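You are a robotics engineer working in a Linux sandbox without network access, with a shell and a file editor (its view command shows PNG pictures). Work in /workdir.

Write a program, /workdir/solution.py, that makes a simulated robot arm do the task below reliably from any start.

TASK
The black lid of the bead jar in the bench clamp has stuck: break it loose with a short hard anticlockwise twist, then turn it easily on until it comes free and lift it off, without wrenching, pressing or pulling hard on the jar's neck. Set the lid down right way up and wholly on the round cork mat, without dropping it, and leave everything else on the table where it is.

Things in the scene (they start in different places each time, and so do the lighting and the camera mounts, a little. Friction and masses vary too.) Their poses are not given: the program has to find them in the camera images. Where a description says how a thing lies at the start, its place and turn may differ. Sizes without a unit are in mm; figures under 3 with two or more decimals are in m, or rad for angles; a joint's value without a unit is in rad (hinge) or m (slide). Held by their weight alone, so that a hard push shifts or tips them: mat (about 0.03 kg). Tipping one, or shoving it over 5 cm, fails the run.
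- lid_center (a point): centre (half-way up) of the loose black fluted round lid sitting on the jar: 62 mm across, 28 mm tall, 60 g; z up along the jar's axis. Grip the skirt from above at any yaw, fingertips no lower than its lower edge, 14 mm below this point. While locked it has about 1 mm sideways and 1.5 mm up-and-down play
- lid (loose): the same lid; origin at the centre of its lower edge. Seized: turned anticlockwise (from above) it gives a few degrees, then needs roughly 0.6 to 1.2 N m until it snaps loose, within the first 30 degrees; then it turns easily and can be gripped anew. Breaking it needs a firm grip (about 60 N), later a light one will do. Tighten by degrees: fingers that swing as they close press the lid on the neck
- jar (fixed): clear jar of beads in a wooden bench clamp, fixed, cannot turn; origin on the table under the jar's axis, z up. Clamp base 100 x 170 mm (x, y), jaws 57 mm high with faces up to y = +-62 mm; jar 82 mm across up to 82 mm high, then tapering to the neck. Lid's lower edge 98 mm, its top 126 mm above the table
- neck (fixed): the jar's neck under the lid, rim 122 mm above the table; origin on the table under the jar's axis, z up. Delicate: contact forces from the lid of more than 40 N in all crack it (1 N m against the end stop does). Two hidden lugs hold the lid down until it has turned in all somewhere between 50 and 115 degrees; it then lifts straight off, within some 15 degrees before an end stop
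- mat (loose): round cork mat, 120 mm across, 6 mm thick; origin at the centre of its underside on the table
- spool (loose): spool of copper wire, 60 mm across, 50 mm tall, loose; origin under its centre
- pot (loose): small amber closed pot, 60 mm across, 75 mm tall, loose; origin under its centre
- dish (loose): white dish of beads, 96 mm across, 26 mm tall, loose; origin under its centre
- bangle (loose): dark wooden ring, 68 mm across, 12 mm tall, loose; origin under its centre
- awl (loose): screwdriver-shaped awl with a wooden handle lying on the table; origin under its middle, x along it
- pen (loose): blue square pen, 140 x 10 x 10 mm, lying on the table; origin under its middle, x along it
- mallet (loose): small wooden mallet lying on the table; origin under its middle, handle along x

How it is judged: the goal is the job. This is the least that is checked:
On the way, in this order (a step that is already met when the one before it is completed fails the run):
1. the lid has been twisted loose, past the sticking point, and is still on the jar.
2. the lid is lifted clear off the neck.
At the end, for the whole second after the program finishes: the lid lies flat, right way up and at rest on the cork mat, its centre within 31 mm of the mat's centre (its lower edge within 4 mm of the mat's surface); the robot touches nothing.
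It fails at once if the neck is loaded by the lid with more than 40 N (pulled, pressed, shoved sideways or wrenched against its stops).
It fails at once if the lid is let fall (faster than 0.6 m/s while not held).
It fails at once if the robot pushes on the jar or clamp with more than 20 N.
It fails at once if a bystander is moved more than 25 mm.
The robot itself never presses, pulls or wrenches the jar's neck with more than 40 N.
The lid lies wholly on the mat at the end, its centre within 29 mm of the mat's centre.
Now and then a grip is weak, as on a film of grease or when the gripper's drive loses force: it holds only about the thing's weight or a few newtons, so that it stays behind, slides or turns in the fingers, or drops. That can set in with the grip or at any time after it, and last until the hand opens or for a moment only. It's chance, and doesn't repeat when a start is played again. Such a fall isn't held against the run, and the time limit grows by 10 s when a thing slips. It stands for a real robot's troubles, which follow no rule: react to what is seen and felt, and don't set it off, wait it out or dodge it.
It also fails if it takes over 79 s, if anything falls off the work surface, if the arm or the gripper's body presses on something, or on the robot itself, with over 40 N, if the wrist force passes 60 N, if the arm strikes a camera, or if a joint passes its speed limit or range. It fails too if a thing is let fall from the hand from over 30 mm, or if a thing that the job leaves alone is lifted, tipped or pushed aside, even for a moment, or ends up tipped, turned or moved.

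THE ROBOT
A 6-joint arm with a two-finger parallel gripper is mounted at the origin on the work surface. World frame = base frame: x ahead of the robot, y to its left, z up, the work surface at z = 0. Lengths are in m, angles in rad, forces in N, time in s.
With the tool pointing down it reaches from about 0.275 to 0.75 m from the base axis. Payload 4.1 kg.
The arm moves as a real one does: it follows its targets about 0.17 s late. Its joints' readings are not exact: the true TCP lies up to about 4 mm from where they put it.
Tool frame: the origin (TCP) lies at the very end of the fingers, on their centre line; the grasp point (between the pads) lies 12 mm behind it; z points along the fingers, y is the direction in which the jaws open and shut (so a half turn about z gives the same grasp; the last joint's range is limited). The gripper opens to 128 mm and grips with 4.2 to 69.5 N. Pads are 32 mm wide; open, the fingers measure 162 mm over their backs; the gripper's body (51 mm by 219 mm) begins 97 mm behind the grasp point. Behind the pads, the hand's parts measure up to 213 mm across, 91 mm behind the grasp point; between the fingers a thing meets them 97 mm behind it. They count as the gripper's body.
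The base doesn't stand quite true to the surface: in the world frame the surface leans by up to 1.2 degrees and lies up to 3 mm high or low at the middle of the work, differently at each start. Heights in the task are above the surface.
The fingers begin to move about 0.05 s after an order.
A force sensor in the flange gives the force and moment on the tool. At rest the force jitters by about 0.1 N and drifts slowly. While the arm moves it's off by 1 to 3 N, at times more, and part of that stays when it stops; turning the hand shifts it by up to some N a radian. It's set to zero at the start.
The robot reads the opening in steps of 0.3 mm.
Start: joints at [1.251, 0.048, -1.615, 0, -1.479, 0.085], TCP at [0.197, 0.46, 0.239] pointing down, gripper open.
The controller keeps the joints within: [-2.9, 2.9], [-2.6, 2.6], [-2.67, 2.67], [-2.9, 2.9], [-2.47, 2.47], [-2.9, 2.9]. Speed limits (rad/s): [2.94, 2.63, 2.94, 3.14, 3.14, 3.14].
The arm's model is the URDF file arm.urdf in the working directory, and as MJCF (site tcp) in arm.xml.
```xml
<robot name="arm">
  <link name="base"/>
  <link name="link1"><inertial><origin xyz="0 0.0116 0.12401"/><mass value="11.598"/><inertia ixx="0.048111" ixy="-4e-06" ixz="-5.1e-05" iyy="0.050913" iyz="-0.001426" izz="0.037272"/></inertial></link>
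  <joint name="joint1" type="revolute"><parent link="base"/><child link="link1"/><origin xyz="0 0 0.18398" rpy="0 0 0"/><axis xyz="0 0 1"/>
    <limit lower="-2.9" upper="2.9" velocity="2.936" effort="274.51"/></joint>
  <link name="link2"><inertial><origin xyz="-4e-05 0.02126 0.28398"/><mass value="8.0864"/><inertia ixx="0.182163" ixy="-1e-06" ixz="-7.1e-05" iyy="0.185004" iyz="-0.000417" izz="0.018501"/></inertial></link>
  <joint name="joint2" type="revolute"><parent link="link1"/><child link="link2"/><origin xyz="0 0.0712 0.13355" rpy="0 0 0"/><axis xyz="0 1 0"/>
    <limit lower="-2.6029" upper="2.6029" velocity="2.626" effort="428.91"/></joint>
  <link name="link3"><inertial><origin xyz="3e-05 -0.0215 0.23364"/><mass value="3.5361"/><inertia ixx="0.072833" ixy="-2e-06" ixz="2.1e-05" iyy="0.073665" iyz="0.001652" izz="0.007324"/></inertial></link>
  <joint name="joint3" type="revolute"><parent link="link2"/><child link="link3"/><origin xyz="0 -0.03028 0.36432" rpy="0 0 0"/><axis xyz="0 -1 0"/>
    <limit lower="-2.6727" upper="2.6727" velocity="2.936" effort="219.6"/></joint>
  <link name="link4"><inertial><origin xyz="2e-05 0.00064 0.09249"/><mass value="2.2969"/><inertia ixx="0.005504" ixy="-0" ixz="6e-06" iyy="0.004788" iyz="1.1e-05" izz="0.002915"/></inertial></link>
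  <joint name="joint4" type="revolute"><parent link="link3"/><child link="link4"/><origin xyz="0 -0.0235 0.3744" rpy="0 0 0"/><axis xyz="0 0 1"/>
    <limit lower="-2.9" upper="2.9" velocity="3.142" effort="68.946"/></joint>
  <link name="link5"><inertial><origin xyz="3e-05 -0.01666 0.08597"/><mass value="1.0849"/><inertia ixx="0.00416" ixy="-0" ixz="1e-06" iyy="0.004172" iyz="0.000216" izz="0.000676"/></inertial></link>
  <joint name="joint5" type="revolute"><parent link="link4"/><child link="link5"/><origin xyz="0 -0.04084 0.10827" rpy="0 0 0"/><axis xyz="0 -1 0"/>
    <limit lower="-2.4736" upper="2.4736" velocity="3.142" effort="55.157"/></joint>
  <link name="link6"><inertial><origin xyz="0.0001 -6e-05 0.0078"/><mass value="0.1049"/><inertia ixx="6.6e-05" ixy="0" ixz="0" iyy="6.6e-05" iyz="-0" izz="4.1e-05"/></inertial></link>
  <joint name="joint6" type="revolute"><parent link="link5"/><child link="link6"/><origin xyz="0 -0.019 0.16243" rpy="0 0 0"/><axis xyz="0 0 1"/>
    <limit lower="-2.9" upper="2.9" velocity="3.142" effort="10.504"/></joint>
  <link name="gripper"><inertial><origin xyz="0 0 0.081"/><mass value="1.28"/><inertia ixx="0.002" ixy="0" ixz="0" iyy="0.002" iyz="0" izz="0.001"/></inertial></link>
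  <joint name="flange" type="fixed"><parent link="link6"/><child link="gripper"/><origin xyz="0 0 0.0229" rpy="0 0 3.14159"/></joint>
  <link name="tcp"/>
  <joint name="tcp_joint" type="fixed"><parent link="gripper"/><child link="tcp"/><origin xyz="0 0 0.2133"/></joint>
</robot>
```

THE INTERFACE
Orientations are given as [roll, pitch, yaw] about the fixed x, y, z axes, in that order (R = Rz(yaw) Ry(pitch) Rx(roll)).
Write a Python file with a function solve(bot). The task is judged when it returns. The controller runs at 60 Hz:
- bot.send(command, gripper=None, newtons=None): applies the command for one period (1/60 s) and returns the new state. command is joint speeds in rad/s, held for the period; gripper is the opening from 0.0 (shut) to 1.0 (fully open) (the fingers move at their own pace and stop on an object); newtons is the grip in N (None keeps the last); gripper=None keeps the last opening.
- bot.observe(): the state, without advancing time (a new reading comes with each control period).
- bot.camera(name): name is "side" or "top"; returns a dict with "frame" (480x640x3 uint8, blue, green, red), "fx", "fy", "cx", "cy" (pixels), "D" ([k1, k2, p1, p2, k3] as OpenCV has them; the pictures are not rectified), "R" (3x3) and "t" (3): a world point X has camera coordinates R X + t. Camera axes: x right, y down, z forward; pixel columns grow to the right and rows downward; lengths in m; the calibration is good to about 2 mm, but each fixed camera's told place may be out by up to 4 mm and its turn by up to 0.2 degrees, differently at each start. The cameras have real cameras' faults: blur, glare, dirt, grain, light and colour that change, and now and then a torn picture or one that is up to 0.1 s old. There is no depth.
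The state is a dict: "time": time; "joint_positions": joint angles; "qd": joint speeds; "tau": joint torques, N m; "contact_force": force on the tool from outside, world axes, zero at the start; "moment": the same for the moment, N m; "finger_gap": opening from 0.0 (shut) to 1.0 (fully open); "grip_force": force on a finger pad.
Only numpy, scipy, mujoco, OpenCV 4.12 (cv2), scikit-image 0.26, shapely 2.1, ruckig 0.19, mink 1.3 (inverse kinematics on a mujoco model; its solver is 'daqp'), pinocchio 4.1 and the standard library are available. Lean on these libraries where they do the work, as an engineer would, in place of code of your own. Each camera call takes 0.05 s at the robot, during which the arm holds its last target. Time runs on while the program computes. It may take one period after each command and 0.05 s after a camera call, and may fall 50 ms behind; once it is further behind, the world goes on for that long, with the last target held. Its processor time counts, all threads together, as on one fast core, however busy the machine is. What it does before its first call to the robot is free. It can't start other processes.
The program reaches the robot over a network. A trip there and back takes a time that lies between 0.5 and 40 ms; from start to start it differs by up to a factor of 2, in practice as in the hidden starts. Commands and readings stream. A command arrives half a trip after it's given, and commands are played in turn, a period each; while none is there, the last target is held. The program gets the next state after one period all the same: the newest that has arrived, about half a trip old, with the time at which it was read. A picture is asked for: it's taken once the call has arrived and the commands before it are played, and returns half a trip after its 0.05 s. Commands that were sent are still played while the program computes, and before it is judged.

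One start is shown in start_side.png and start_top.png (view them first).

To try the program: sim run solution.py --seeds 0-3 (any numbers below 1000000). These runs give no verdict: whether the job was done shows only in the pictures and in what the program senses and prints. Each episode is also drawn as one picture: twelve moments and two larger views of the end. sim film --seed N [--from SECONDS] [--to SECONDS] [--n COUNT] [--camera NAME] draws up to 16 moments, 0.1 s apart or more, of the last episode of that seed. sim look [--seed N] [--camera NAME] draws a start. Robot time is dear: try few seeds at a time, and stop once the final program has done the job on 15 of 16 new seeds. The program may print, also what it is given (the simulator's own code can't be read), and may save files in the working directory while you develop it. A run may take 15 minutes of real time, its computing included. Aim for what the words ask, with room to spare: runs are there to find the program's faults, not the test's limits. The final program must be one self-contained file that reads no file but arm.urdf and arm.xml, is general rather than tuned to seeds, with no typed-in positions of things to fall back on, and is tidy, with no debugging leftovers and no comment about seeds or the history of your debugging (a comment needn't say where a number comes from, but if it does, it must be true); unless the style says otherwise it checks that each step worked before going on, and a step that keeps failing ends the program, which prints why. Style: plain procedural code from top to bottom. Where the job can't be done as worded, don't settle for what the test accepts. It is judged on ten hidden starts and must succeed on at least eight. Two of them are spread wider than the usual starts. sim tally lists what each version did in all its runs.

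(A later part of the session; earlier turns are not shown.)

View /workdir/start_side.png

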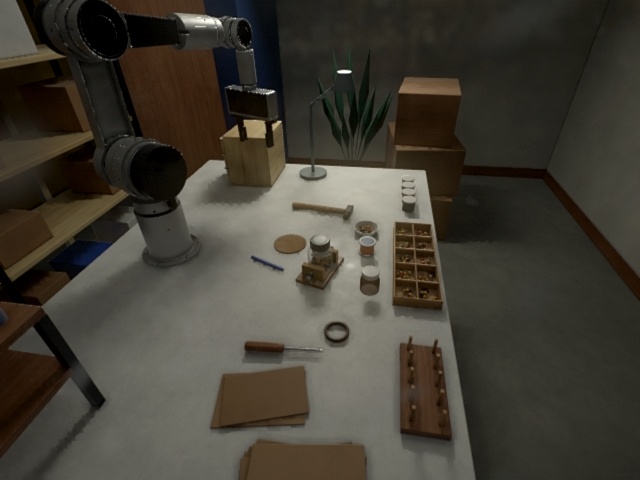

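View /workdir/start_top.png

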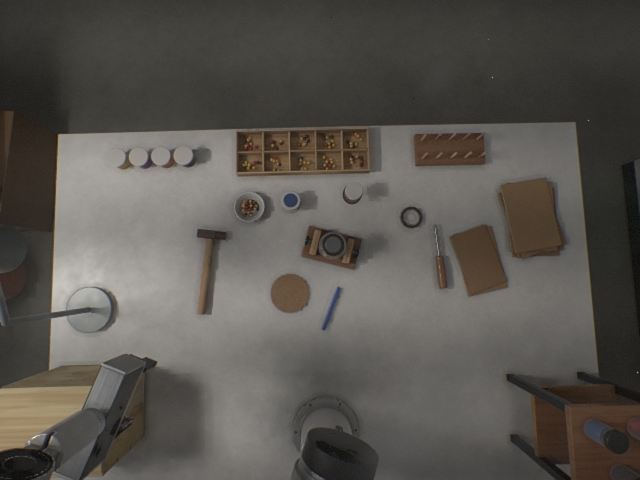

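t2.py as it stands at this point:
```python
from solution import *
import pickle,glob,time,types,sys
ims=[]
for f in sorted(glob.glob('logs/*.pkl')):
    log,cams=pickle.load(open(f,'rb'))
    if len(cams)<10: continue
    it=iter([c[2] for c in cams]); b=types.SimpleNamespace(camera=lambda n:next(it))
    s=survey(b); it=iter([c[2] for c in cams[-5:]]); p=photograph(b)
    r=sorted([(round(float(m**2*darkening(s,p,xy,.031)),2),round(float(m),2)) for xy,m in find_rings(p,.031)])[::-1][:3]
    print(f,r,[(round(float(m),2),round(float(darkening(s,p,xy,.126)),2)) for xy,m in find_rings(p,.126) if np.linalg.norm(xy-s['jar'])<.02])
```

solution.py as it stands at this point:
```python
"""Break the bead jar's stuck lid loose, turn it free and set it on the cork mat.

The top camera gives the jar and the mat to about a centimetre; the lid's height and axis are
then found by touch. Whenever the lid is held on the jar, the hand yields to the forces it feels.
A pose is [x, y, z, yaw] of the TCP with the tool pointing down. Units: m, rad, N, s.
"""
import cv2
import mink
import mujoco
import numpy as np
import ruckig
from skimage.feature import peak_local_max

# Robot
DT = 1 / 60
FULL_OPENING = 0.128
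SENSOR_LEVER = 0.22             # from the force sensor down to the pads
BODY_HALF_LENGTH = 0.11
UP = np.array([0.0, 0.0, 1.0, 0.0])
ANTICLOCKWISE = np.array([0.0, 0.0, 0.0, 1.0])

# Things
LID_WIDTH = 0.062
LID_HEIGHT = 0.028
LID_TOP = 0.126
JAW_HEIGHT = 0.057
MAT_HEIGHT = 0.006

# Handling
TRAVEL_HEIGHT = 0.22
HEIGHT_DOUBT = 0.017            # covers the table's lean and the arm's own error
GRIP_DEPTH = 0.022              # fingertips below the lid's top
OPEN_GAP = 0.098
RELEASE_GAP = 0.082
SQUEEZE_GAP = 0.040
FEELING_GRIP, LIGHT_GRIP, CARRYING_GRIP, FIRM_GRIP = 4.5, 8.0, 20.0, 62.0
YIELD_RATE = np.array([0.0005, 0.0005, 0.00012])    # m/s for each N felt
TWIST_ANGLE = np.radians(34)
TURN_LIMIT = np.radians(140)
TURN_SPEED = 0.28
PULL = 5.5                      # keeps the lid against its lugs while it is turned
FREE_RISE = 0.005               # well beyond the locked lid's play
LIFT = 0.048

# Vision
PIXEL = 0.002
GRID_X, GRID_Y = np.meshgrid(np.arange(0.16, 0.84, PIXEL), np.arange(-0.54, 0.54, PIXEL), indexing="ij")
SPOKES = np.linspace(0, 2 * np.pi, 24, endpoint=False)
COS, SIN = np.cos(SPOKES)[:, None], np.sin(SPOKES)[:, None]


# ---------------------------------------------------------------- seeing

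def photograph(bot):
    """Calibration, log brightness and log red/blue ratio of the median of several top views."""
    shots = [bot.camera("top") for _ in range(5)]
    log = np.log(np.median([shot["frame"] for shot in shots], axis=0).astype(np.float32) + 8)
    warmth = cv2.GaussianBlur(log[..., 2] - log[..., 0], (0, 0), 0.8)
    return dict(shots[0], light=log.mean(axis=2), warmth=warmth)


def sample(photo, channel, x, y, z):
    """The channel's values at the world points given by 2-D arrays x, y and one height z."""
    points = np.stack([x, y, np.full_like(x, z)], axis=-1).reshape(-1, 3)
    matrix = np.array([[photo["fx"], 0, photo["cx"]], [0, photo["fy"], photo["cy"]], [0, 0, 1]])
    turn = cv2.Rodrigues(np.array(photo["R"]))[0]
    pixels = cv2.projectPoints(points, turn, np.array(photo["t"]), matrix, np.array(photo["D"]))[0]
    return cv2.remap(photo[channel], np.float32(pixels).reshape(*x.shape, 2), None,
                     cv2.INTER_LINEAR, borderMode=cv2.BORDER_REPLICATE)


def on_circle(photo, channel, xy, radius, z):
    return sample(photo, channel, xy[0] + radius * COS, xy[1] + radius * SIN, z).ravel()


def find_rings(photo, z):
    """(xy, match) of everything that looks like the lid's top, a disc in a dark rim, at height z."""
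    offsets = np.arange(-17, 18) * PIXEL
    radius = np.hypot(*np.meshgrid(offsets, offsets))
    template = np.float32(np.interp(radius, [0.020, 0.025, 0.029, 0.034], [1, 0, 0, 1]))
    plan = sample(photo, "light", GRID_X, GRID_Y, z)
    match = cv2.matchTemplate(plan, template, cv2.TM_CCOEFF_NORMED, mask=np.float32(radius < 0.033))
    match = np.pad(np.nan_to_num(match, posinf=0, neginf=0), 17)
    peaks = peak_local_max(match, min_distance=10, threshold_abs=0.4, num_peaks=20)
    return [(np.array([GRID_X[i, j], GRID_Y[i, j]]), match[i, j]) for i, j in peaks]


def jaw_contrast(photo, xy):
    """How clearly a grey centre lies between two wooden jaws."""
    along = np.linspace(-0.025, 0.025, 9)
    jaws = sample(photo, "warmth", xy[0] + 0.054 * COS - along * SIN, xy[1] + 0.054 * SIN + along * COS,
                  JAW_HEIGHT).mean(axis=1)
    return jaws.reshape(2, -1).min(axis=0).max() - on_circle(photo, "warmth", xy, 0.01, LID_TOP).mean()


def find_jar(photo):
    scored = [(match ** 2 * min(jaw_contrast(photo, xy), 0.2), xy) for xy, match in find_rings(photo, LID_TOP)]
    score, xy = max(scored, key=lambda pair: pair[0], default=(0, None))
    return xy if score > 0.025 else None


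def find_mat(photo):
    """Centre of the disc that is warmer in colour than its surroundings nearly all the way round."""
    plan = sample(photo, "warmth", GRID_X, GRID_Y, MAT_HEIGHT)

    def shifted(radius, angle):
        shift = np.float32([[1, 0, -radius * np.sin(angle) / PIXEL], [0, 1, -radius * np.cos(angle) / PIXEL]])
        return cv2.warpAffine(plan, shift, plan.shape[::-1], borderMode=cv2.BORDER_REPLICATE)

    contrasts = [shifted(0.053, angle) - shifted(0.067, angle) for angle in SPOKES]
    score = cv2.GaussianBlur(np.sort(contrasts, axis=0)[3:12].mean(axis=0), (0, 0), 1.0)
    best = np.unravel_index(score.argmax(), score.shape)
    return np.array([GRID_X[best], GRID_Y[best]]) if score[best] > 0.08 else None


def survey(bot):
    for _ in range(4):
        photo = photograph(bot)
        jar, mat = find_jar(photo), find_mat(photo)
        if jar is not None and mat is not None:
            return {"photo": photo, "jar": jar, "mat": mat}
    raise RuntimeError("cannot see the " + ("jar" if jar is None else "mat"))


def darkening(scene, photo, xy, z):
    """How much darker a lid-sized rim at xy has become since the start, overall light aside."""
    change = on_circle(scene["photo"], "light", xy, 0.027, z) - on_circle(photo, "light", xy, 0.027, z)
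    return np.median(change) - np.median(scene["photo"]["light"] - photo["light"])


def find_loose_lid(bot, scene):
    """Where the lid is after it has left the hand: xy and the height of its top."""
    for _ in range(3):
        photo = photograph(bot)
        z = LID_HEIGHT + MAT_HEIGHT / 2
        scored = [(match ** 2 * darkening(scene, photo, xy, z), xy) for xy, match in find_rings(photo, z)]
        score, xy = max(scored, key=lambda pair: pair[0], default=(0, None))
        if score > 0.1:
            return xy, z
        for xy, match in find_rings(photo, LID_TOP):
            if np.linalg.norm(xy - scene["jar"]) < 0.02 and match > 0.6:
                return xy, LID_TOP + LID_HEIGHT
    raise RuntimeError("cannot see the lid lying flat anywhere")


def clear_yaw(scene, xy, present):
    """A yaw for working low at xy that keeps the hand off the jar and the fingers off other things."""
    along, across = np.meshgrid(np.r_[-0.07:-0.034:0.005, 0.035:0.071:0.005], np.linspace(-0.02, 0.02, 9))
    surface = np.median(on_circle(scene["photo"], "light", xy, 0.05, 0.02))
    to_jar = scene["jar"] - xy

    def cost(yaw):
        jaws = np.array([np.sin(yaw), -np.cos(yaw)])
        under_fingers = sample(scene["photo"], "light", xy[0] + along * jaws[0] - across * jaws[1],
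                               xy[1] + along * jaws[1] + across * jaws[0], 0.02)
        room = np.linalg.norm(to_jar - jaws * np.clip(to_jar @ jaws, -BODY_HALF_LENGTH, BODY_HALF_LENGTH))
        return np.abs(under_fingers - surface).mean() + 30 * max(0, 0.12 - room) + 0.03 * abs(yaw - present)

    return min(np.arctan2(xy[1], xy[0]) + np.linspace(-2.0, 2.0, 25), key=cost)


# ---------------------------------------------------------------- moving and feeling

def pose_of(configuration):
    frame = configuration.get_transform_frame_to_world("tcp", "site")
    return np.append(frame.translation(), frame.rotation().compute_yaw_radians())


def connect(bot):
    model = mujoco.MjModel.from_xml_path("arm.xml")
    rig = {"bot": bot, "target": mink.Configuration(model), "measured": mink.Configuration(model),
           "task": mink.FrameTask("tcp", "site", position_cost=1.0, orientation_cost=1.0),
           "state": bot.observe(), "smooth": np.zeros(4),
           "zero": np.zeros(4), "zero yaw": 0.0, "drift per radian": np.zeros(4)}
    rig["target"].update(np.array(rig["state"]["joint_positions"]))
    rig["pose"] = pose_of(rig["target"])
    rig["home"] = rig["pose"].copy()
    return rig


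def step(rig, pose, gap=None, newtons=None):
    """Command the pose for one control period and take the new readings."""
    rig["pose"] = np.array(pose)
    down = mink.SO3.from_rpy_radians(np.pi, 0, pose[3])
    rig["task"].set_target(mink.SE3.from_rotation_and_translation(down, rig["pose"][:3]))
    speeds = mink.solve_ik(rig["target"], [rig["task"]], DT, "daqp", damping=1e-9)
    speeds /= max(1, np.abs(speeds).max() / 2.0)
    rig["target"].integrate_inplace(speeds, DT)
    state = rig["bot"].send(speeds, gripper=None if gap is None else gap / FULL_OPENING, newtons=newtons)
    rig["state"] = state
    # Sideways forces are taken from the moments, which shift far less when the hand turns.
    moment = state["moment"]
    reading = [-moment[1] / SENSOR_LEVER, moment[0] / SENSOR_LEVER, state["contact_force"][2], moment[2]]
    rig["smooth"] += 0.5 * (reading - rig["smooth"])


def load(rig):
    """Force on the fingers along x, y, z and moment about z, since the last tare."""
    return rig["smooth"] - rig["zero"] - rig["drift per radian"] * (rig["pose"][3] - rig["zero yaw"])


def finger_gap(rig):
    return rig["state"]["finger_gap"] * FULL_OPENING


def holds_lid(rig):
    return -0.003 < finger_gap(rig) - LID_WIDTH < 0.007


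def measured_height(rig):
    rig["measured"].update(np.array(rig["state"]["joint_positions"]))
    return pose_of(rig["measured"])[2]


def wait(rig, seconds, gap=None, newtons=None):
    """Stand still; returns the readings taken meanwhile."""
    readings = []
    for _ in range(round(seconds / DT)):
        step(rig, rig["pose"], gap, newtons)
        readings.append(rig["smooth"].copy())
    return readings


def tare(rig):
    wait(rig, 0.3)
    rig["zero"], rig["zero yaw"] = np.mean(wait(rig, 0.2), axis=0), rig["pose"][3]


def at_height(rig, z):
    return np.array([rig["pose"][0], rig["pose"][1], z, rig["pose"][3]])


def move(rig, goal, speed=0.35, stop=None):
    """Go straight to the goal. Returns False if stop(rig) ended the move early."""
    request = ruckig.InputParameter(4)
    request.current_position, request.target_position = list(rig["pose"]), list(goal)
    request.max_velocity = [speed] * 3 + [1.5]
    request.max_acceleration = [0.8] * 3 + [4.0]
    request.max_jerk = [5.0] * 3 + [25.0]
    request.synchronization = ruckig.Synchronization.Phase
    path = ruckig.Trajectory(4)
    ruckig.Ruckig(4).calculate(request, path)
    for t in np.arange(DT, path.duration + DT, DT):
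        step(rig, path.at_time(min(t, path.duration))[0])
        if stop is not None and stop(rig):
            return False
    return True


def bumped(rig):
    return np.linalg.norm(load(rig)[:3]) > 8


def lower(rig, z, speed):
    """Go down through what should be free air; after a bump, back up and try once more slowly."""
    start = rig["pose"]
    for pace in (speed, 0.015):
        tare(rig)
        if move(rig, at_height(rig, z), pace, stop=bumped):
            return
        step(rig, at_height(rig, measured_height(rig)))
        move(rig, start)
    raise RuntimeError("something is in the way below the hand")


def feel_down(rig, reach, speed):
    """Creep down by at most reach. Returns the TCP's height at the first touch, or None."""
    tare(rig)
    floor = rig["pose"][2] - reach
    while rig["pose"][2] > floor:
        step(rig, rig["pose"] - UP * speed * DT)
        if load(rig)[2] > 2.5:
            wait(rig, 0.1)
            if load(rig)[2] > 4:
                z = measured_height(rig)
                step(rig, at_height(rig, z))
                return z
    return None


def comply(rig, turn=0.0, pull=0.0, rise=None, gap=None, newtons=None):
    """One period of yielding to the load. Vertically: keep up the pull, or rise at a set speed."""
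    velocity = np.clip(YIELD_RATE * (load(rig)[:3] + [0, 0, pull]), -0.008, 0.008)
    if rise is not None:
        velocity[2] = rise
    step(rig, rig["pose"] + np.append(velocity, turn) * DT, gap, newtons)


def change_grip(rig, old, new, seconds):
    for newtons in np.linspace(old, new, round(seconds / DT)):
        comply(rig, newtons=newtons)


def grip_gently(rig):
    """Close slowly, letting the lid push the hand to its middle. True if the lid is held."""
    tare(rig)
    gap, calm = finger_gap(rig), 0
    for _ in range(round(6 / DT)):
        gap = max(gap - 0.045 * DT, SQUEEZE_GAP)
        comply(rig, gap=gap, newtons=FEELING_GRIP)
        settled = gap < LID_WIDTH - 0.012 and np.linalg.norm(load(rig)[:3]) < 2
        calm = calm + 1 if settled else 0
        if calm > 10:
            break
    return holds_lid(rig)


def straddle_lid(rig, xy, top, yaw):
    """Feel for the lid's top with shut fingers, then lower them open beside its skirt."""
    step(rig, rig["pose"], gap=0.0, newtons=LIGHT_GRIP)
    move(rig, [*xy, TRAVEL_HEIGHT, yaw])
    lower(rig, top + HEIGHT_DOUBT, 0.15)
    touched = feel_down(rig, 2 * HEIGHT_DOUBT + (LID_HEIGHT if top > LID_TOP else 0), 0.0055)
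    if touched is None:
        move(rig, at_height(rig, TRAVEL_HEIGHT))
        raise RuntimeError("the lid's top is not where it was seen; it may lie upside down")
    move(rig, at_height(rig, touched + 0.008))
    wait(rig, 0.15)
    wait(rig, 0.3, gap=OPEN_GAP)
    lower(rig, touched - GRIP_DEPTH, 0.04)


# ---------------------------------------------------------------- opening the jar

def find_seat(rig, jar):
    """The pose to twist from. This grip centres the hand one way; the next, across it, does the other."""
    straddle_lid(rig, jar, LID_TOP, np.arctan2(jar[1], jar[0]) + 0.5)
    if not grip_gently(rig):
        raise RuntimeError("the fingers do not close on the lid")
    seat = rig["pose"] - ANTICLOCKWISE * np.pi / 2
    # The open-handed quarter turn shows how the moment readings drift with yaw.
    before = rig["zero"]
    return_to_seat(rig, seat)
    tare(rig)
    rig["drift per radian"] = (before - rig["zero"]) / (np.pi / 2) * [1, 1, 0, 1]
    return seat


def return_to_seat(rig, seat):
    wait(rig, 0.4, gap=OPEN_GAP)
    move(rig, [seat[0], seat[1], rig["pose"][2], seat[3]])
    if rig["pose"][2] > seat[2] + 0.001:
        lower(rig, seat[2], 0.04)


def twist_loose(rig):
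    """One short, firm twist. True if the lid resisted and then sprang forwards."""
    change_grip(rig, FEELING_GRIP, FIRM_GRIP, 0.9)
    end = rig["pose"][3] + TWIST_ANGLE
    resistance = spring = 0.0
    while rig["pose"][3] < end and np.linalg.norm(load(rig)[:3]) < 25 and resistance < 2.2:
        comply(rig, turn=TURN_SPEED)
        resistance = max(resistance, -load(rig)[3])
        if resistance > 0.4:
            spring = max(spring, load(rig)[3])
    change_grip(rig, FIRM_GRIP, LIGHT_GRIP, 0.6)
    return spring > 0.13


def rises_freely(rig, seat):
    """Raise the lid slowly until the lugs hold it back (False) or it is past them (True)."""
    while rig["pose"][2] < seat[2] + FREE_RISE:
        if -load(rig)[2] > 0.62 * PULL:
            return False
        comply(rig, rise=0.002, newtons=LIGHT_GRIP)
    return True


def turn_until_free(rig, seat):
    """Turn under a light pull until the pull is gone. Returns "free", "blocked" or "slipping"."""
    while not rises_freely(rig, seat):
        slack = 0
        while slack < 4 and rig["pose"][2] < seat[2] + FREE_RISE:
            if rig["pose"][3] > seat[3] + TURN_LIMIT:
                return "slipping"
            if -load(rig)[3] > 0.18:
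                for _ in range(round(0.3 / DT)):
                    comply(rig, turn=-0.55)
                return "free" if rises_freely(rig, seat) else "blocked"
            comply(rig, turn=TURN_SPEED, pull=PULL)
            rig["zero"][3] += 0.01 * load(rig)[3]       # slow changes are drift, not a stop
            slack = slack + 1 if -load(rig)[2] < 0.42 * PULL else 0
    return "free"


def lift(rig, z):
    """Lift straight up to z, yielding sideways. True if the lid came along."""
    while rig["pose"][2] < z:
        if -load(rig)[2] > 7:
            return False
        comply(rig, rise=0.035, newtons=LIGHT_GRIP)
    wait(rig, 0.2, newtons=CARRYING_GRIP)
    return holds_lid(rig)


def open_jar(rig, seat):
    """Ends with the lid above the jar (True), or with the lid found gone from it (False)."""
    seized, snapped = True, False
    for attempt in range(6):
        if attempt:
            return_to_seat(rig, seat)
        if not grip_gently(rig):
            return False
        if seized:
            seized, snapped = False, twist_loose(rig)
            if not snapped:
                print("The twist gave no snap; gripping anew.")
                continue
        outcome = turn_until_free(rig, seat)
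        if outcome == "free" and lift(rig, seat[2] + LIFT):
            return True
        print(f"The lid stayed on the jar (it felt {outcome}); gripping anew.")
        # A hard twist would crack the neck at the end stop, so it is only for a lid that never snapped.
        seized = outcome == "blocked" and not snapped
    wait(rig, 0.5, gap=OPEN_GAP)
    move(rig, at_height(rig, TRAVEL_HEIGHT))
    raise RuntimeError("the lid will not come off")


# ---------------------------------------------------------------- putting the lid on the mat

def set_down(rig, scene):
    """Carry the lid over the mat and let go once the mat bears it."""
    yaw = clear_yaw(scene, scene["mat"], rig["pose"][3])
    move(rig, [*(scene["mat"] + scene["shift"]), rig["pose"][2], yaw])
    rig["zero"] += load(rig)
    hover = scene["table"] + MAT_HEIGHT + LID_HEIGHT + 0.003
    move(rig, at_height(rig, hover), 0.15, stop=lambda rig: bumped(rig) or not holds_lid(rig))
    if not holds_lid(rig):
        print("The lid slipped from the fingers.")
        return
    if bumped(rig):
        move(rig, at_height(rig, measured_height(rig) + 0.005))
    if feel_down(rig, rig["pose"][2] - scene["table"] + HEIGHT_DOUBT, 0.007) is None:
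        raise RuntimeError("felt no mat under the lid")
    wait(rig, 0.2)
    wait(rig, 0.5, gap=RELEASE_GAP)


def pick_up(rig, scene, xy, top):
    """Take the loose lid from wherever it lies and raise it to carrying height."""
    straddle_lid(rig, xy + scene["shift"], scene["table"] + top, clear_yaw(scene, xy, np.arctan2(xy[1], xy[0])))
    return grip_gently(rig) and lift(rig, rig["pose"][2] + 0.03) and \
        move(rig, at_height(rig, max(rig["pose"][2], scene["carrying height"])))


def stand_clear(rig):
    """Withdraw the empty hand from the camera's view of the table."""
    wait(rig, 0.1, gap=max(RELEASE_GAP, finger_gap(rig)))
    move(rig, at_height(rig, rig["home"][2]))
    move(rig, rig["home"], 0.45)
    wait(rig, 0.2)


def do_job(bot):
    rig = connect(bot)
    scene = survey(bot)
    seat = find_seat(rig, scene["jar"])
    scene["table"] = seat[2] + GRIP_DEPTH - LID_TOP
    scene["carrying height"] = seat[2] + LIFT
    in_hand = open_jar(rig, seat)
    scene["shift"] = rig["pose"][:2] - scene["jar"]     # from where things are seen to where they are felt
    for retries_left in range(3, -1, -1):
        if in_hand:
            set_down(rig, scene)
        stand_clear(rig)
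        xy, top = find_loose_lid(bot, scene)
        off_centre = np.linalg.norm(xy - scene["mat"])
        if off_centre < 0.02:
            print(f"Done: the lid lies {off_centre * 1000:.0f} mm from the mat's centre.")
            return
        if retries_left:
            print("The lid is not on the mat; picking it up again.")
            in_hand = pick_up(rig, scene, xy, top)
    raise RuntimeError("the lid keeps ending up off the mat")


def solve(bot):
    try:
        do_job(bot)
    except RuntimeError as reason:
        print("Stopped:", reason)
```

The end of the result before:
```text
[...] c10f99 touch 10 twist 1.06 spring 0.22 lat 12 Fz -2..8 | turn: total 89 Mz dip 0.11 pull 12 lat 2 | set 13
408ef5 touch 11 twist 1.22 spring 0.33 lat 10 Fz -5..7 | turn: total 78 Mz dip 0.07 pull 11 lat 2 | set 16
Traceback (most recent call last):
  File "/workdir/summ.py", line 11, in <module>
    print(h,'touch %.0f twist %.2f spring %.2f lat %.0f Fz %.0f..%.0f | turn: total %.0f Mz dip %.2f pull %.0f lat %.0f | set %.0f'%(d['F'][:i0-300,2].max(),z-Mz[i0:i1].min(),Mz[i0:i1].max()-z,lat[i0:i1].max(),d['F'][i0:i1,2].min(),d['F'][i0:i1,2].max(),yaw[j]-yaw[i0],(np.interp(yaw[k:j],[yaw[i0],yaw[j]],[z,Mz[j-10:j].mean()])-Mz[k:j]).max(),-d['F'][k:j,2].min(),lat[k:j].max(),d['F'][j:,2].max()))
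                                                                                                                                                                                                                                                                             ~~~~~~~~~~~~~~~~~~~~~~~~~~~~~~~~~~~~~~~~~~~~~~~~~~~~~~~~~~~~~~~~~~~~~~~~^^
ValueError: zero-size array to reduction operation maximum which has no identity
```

```bash
cd /workdir; python plot.py 5b6335 14 48; python plot.py 88fa87 14 58 m2.png
```

View /workdir/m.png

View /workdir/m2.png

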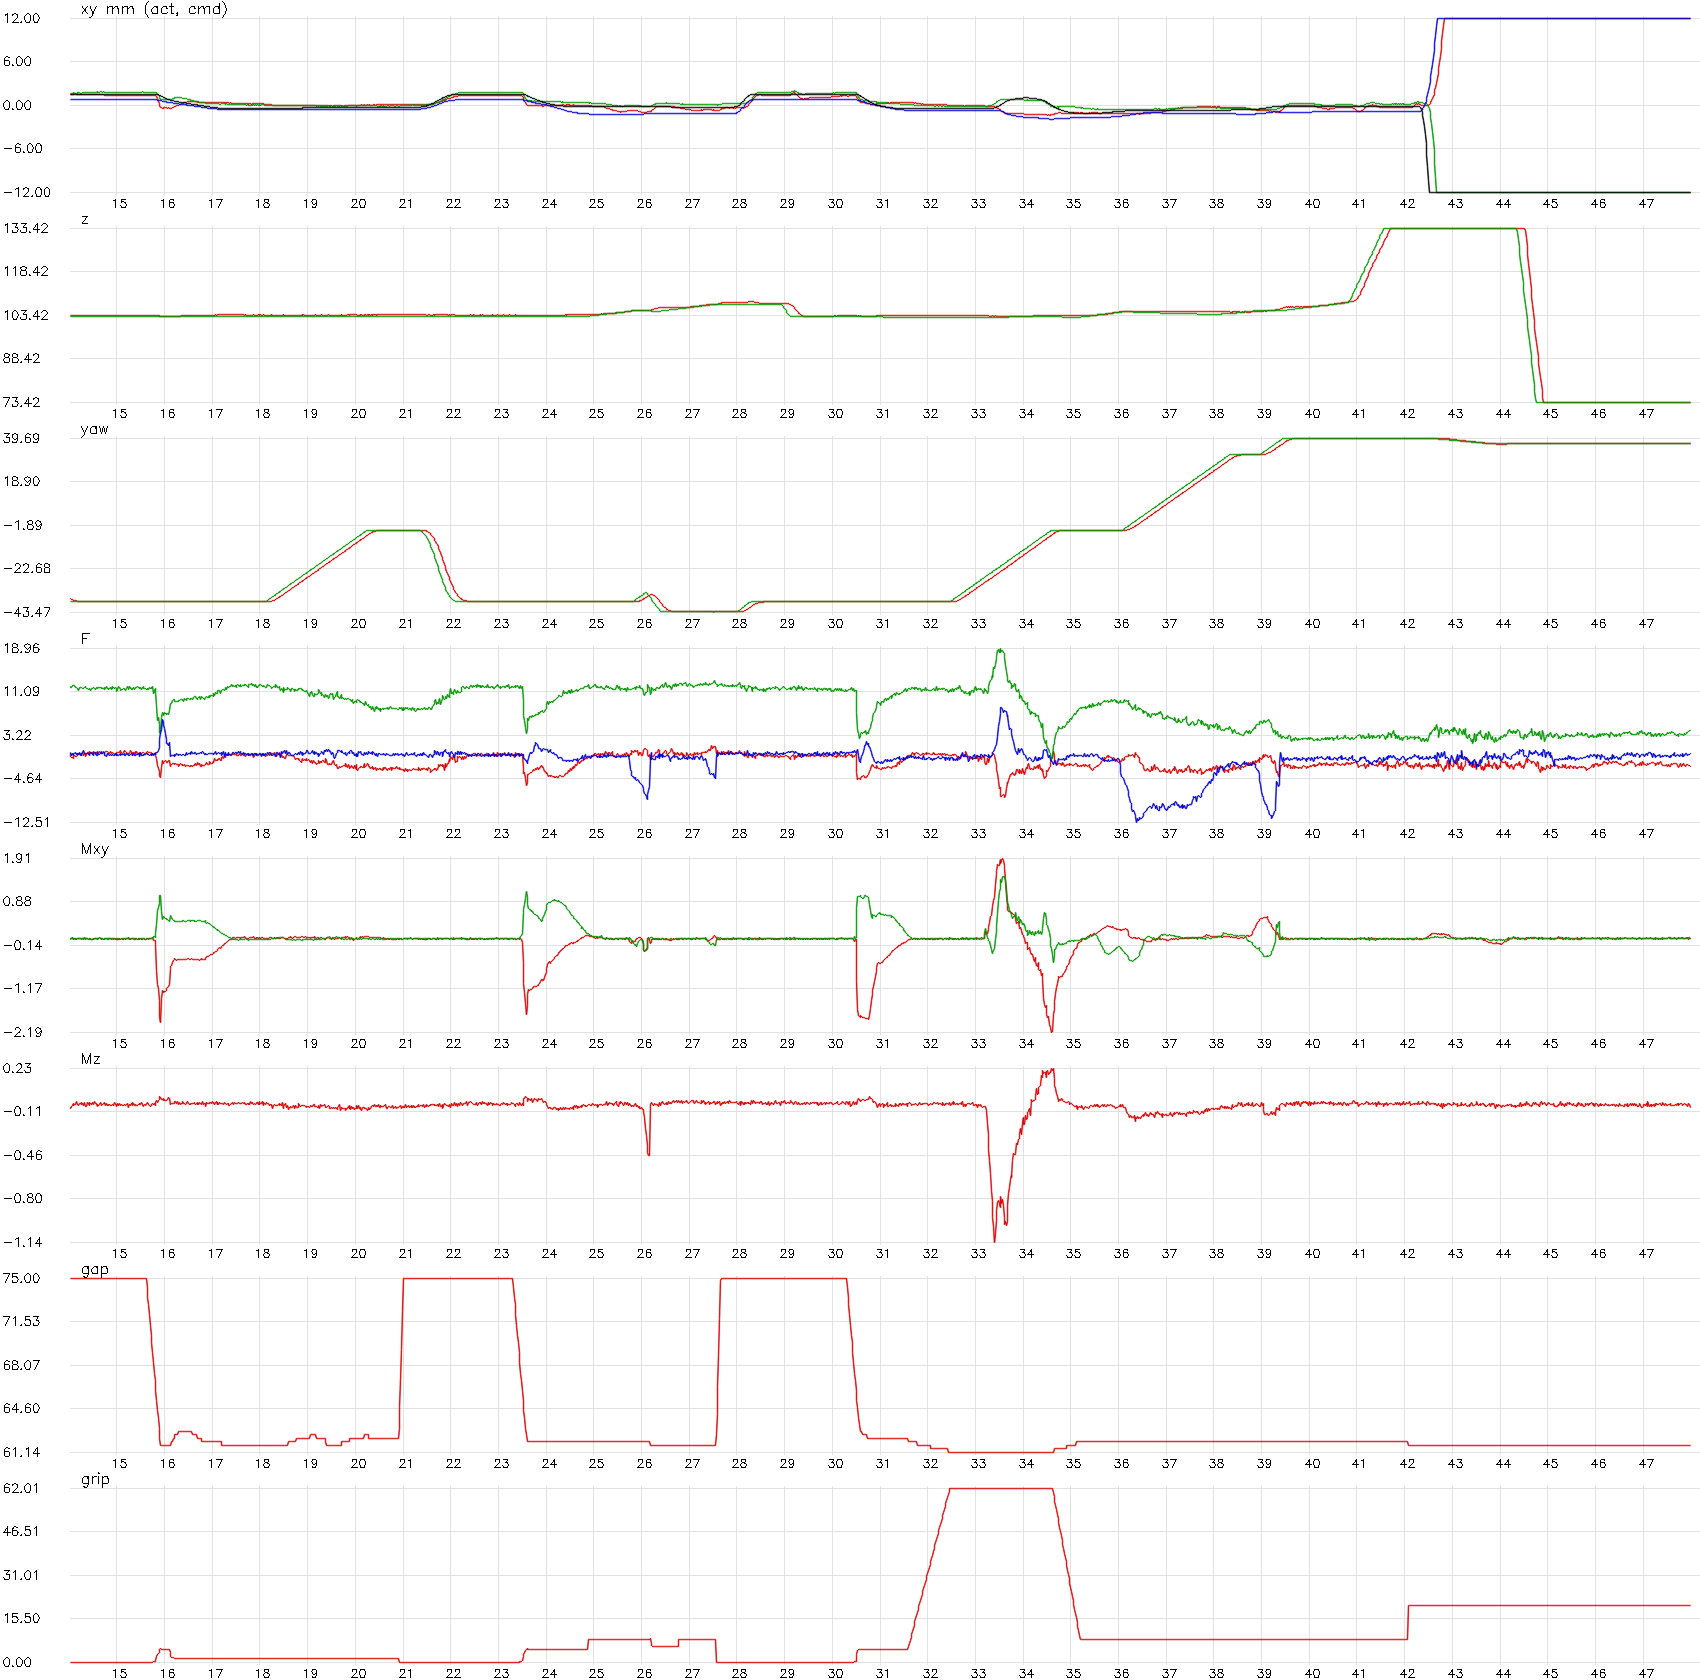

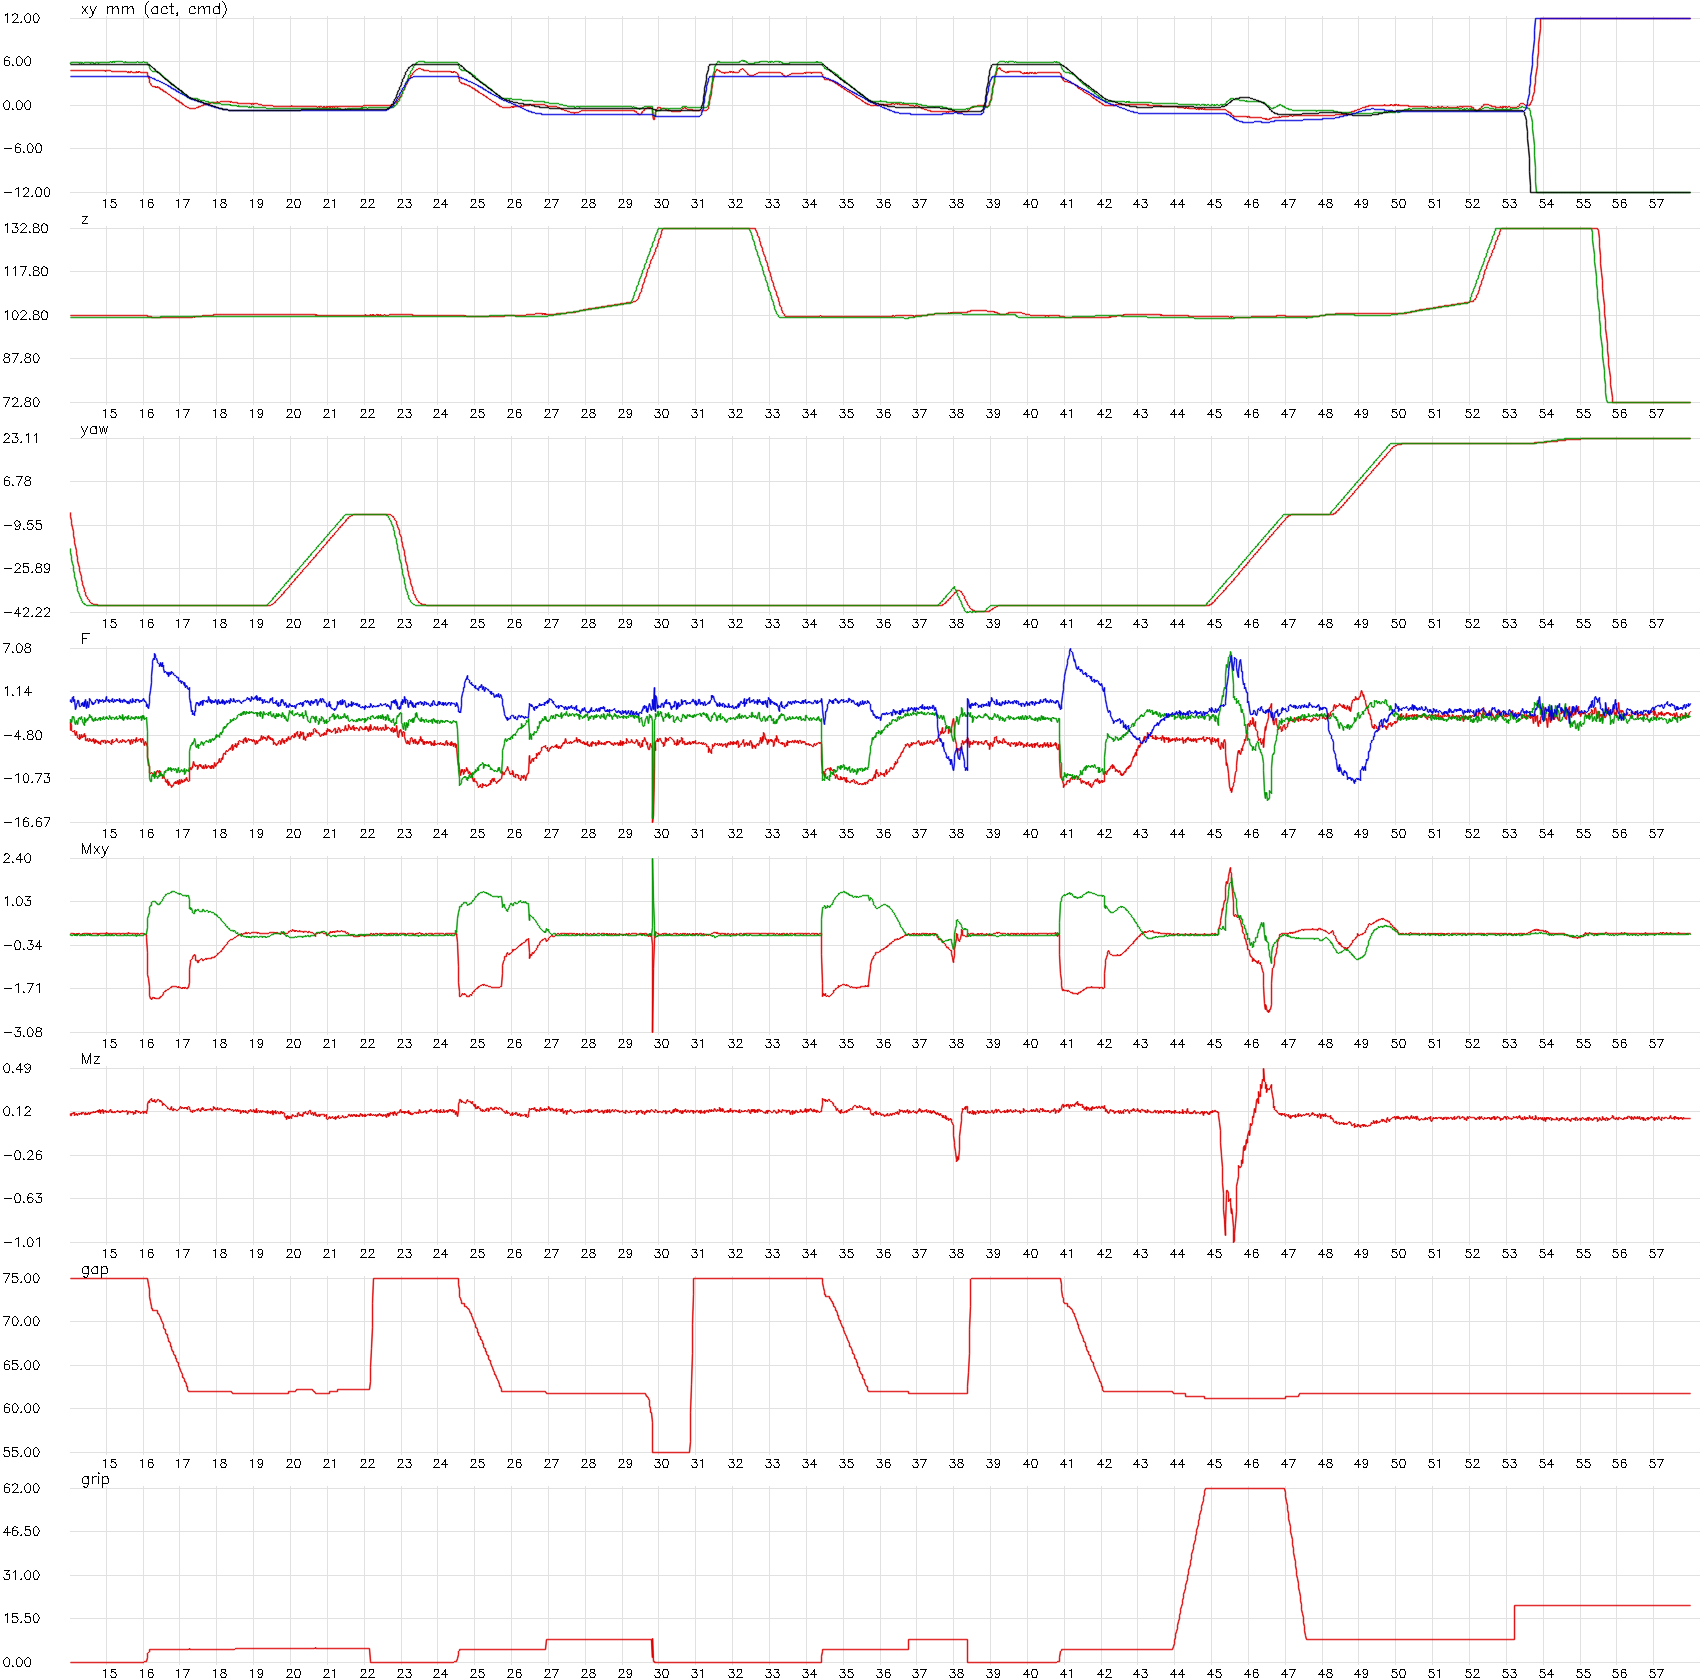

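```bash
cd /workdir; python - <<'E'
s=open('solution.py').read()
def rep(a,b):
    global s
    assert s.count(a)==1,a
    s=s.replace(a,b)
rep('''    return -0.003 < finger_gap(rig) - LID_WIDTH < 0.007
''','''    return finger_gap(rig) > SQUEEZE_GAP + 0.005


def grip_is_weak(rig, newtons):
    return rig["state"]["grip_force"] < 0.6 * newtons
''')
rep('''        if calm > 10:
            break
    return holds_lid(rig)
''','''        if calm > 10:
            break
    return -0.004 < finger_gap(rig) - LID_WIDTH < 0.008
''')
a=s.index('def twist_loose'); b=s.index('# ---------------------------------------------------------------- putting')
s=s[:a]+'''def twist_loose(rig):
    """One short, firm twist. Returns "snapped", "slipped" (the lid never felt it) or "unclear"."""
    change_grip(rig, FEELING_GRIP, FIRM_GRIP, 0.9)
    if grip_is_weak(rig, FIRM_GRIP):
        return "slipped"
    end = rig["pose"][3] + TWIST_ANGLE
    resistance = spring = 0.0
    while rig["pose"][3] < end and np.linalg.norm(load(rig)[:3]) < 25 and resistance < 2.2:
        comply(rig, turn=TURN_SPEED)
        resistance = max(resistance, -load(rig)[3])
        if resistance > 0.3:
            spring = max(spring, load(rig)[3])      # past its sticking point the lid springs forwards
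    change_grip(rig, FIRM_GRIP, LIGHT_GRIP, 0.6)
    return "snapped" if spring > 0.12 else "unclear" if resistance > 0.3 else "slipped"


def rises_freely(rig, seat):
    """Raise the lid slowly until the lugs hold it back (False) or it is past them (True)."""
    start = rig["pose"][2]
    while rig["pose"][2] < seat[2] + FREE_RISE:
        if -load(rig)[2] > 0.62 * PULL:
            step(rig, at_height(rig, max(start, rig["pose"][2] - 0.0003)))  # the arm lags its target
            return False
        comply(rig, rise=0.002, newtons=LIGHT_GRIP)
    return True


def turn_until_free(rig, seat):
    """Turn under a light pull until the pull is gone. Returns "free", "blocked" or "slipped"."""
    while not rises_freely(rig, seat):
        slack = 0
        while slack < 4 and rig["pose"][2] < seat[2] + FREE_RISE:
            if rig["pose"][3] > seat[3] + TURN_LIMIT:
                return "slipped"
            if -load(rig)[3] > 0.18:
                for _ in range(round(0.3 / DT)):
                    comply(rig, turn=-0.55)
                return "free" if rises_freely(rig, seat) else "blocked"
            comply(rig, turn=TURN_SPEED, pull=PULL)
            rig["zero"][3] += 0.01 * load(rig)[3]       # slow changes are drift, not a stop
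            slack = slack + 1 if -load(rig)[2] < 0.42 * PULL else 0
    return "slipped" if grip_is_weak(rig, LIGHT_GRIP) else "free"


def lift(rig, z):
    """Lift straight up to z, yielding sideways. True if the lid came; a lid that catches is put back."""
    start = rig["pose"][2]
    while rig["pose"][2] < z:
        if -load(rig)[2] > 7:
            while rig["pose"][2] > start and load(rig)[2] < 2.5:
                comply(rig, rise=-0.008)
            return False
        comply(rig, rise=0.035, newtons=LIGHT_GRIP)
    wait(rig, 0.2, newtons=CARRYING_GRIP)
    return holds_lid(rig)


def open_jar(rig, seat):
    """Ends with the lid held above the jar (True), or with the lid found gone from it (False)."""
    seized, snapped = True, False
    for attempt in range(7):
        if attempt:
            return_to_seat(rig, seat)
        if not grip_gently(rig):
            return False
        seat = np.r_[rig["pose"][:2], seat[2:]]
        if seized:
            twist = twist_loose(rig)
            seized, snapped = twist == "slipped", twist == "snapped"
            if not snapped:
                print(f"The twist gave no snap ({twist}); gripping anew.")
                continue
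        turn = turn_until_free(rig, seat)
        if turn == "free" and lift(rig, seat[2] + LIFT):
            return True
        print(f"The lid stayed on the jar (turn: {turn}); gripping anew.")
        # A hard twist would crack the neck at the end stop, so it is only for a lid that never snapped.
        seized = turn == "blocked" and not snapped
    wait(rig, 0.5, gap=OPEN_GAP)
    move(rig, at_height(rig, TRAVEL_HEIGHT))
    raise RuntimeError("the lid will not come off")


'''+s[b:]
rep('''def find_loose_lid''','''def rim_contrast(photo, xy, z):
    return np.median(on_circle(photo, "light", xy, 0.015, z) - on_circle(photo, "light", xy, 0.027, z))


def find_loose_lid''')
rep("if score > 0.1:","if score > 0.06:")
rep('''            if np.linalg.norm(xy - scene["jar"]) < 0.02 and match > 0.6:
''','''            as_before = rim_contrast(photo, xy, LID_TOP) > 0.6 * rim_contrast(scene["photo"], scene["jar"], LID_TOP)
            if np.linalg.norm(xy - scene["jar"]) < 0.025 and match > 0.55 and as_before:
''')
open('solution.py','w').write(s)
E
cat > t2.py <<'E'
from solution import *
import pickle,glob,time,types,sys,os
ims=[]
for f in sorted(glob.glob('logs/*.pkl'),key=os.path.getmtime)[-int(sys.argv[1]):]:
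    log,cams=pickle.load(open(f,'rb'))
    if len(cams)<10: continue
    it=iter([c[2] for c in cams]); b=types.SimpleNamespace(camera=lambda n:next(it))
    s=survey(b); it=iter([c[2] for c in cams[-5:]]); p=photograph(b)
    R=sorted([(round(float(m**2*darkening(s,p,xy,.031)),2),round(float(m),2),round(float(rim_contrast(p,xy,.031)),2)) for xy,m in find_rings(p,.031)])[::-1][:2]
    print(f,R,'init %.2f'%rim_contrast(s['photo'],s['jar'],.126),[(round(float(m),2),round(float(rim_contrast(p,xy,.126)),2)) for xy,m in find_rings(p,.126) if np.linalg.norm(xy-s['jar'])<.025])
E
python t2.py 9
cat > inj.py <<'E'

_inner = solve
def solve(bot):
    import types
    st={'n':None}
    def send(c,gripper=None,newtons=None):
        if newtons==CARRYING_GRIP and st['n'] is None: st['n']=0
        if st['n'] is not None:
            st['n']+=1
            if st['n']==DROP_AT: gripper=0.066/0.128; print('INJECTED DROP')
            if st['n']==DROP_AT+15: gripper=0.04/0.128
        return bot.send(c,gripper=gripper,newtons=newtons)
    _inner(types.SimpleNamespace(send=send,camera=bot.camera,observe=bot.observe))
E
for p in "13 62" "14 30" "15 140"; do set -- $p; (cat solution.py; echo "DROP_AT=$2"; cat inj.py wrap.py) > drop_test.py; sim run drop_test.py --seeds $1; done
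```

```text
logs/a0aebe.pkl [(0.21, 0.75, 0.33), (0.01, 0.64, 0.02)] init 0.52 []
logs/1dad36.pkl [(0.47, 0.9, 0.45), (0.0, 0.84, 0.69)] init 0.53 []
logs/d5e366.pkl [(0.31, 0.85, 0.48), (-0.0, 0.8, 0.65)] init 0.66 [(0.47, 0.13)]
logs/328a08.pkl [(0.53, 0.9, 0.59), (-0.0, 0.84, 0.69)] init 0.56 []
logs/4b10a0.pkl [(0.44, 0.89, 0.51), (-0.0, 0.83, 0.72)] init 0.55 [(0.45, 0.1)]
logs/5b6335.pkl [(0.51, 0.91, 0.63), (0.02, 0.59, 0.02)] init 0.53 [(0.47, 0.12)]
logs/c10f99.pkl [(0.63, 0.9, 0.62), (-0.0, 0.84, 0.74)] init 0.63 []
logs/408ef5.pkl [(0.14, 0.83, 0.26), (0.02, 0.81, 0.57)] init 0.38 []
logs/88fa87.pkl [(0.64, 0.92, 0.67), (-0.0, 0.84, 0.65)] init 0.63 [(0.44, 0.12)]
seed 13: ran (33.25 s, 0.39 s of it while the program computed)
  peaks (forces smoothed over 0.04 s; joint_speed as a share of its limit): {'wrist_N': 12.19, 'joint_speed': 0.48}
  printed:
    INJECTED DROP
    The lid slipped from the fingers.
    Done: the lid lies 16 mm from the mat's centre.
    log 52cf51
seed 13 drawn, picture: /workdir/pics/film_27_13.png
1 run
seed 14: ran (33.89 s, 0.93 s of it while the program computed)
  peaks (forces smoothed over 0.04 s; joint_speed as a share of its limit): {'wrist_N': 13.01, 'joint_speed': 0.48}
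  printed:
    INJECTED DROP
    The lid slipped from the fingers.
    Stopped: cannot see the lid lying flat anywhere
    log 422867
seed 14 drawn, picture: /workdir/pics/film_28_14.png
1 run
seed 15: ran (65.21 s, 0.63 s of it while the program computed)
  peaks (forces smoothed over 0.04 s; joint_speed as a share of its limit): {'wrist_N': 18.39, 'joint_speed': 0.48}
  printed:
    INJECTED DROP
    The lid is not on the mat; picking it up again.
    Done: the lid lies 2 mm from the mat's centre.
    log 403917
seed 15 drawn, picture: /workdir/pics/film_29_15.png
1 run
```

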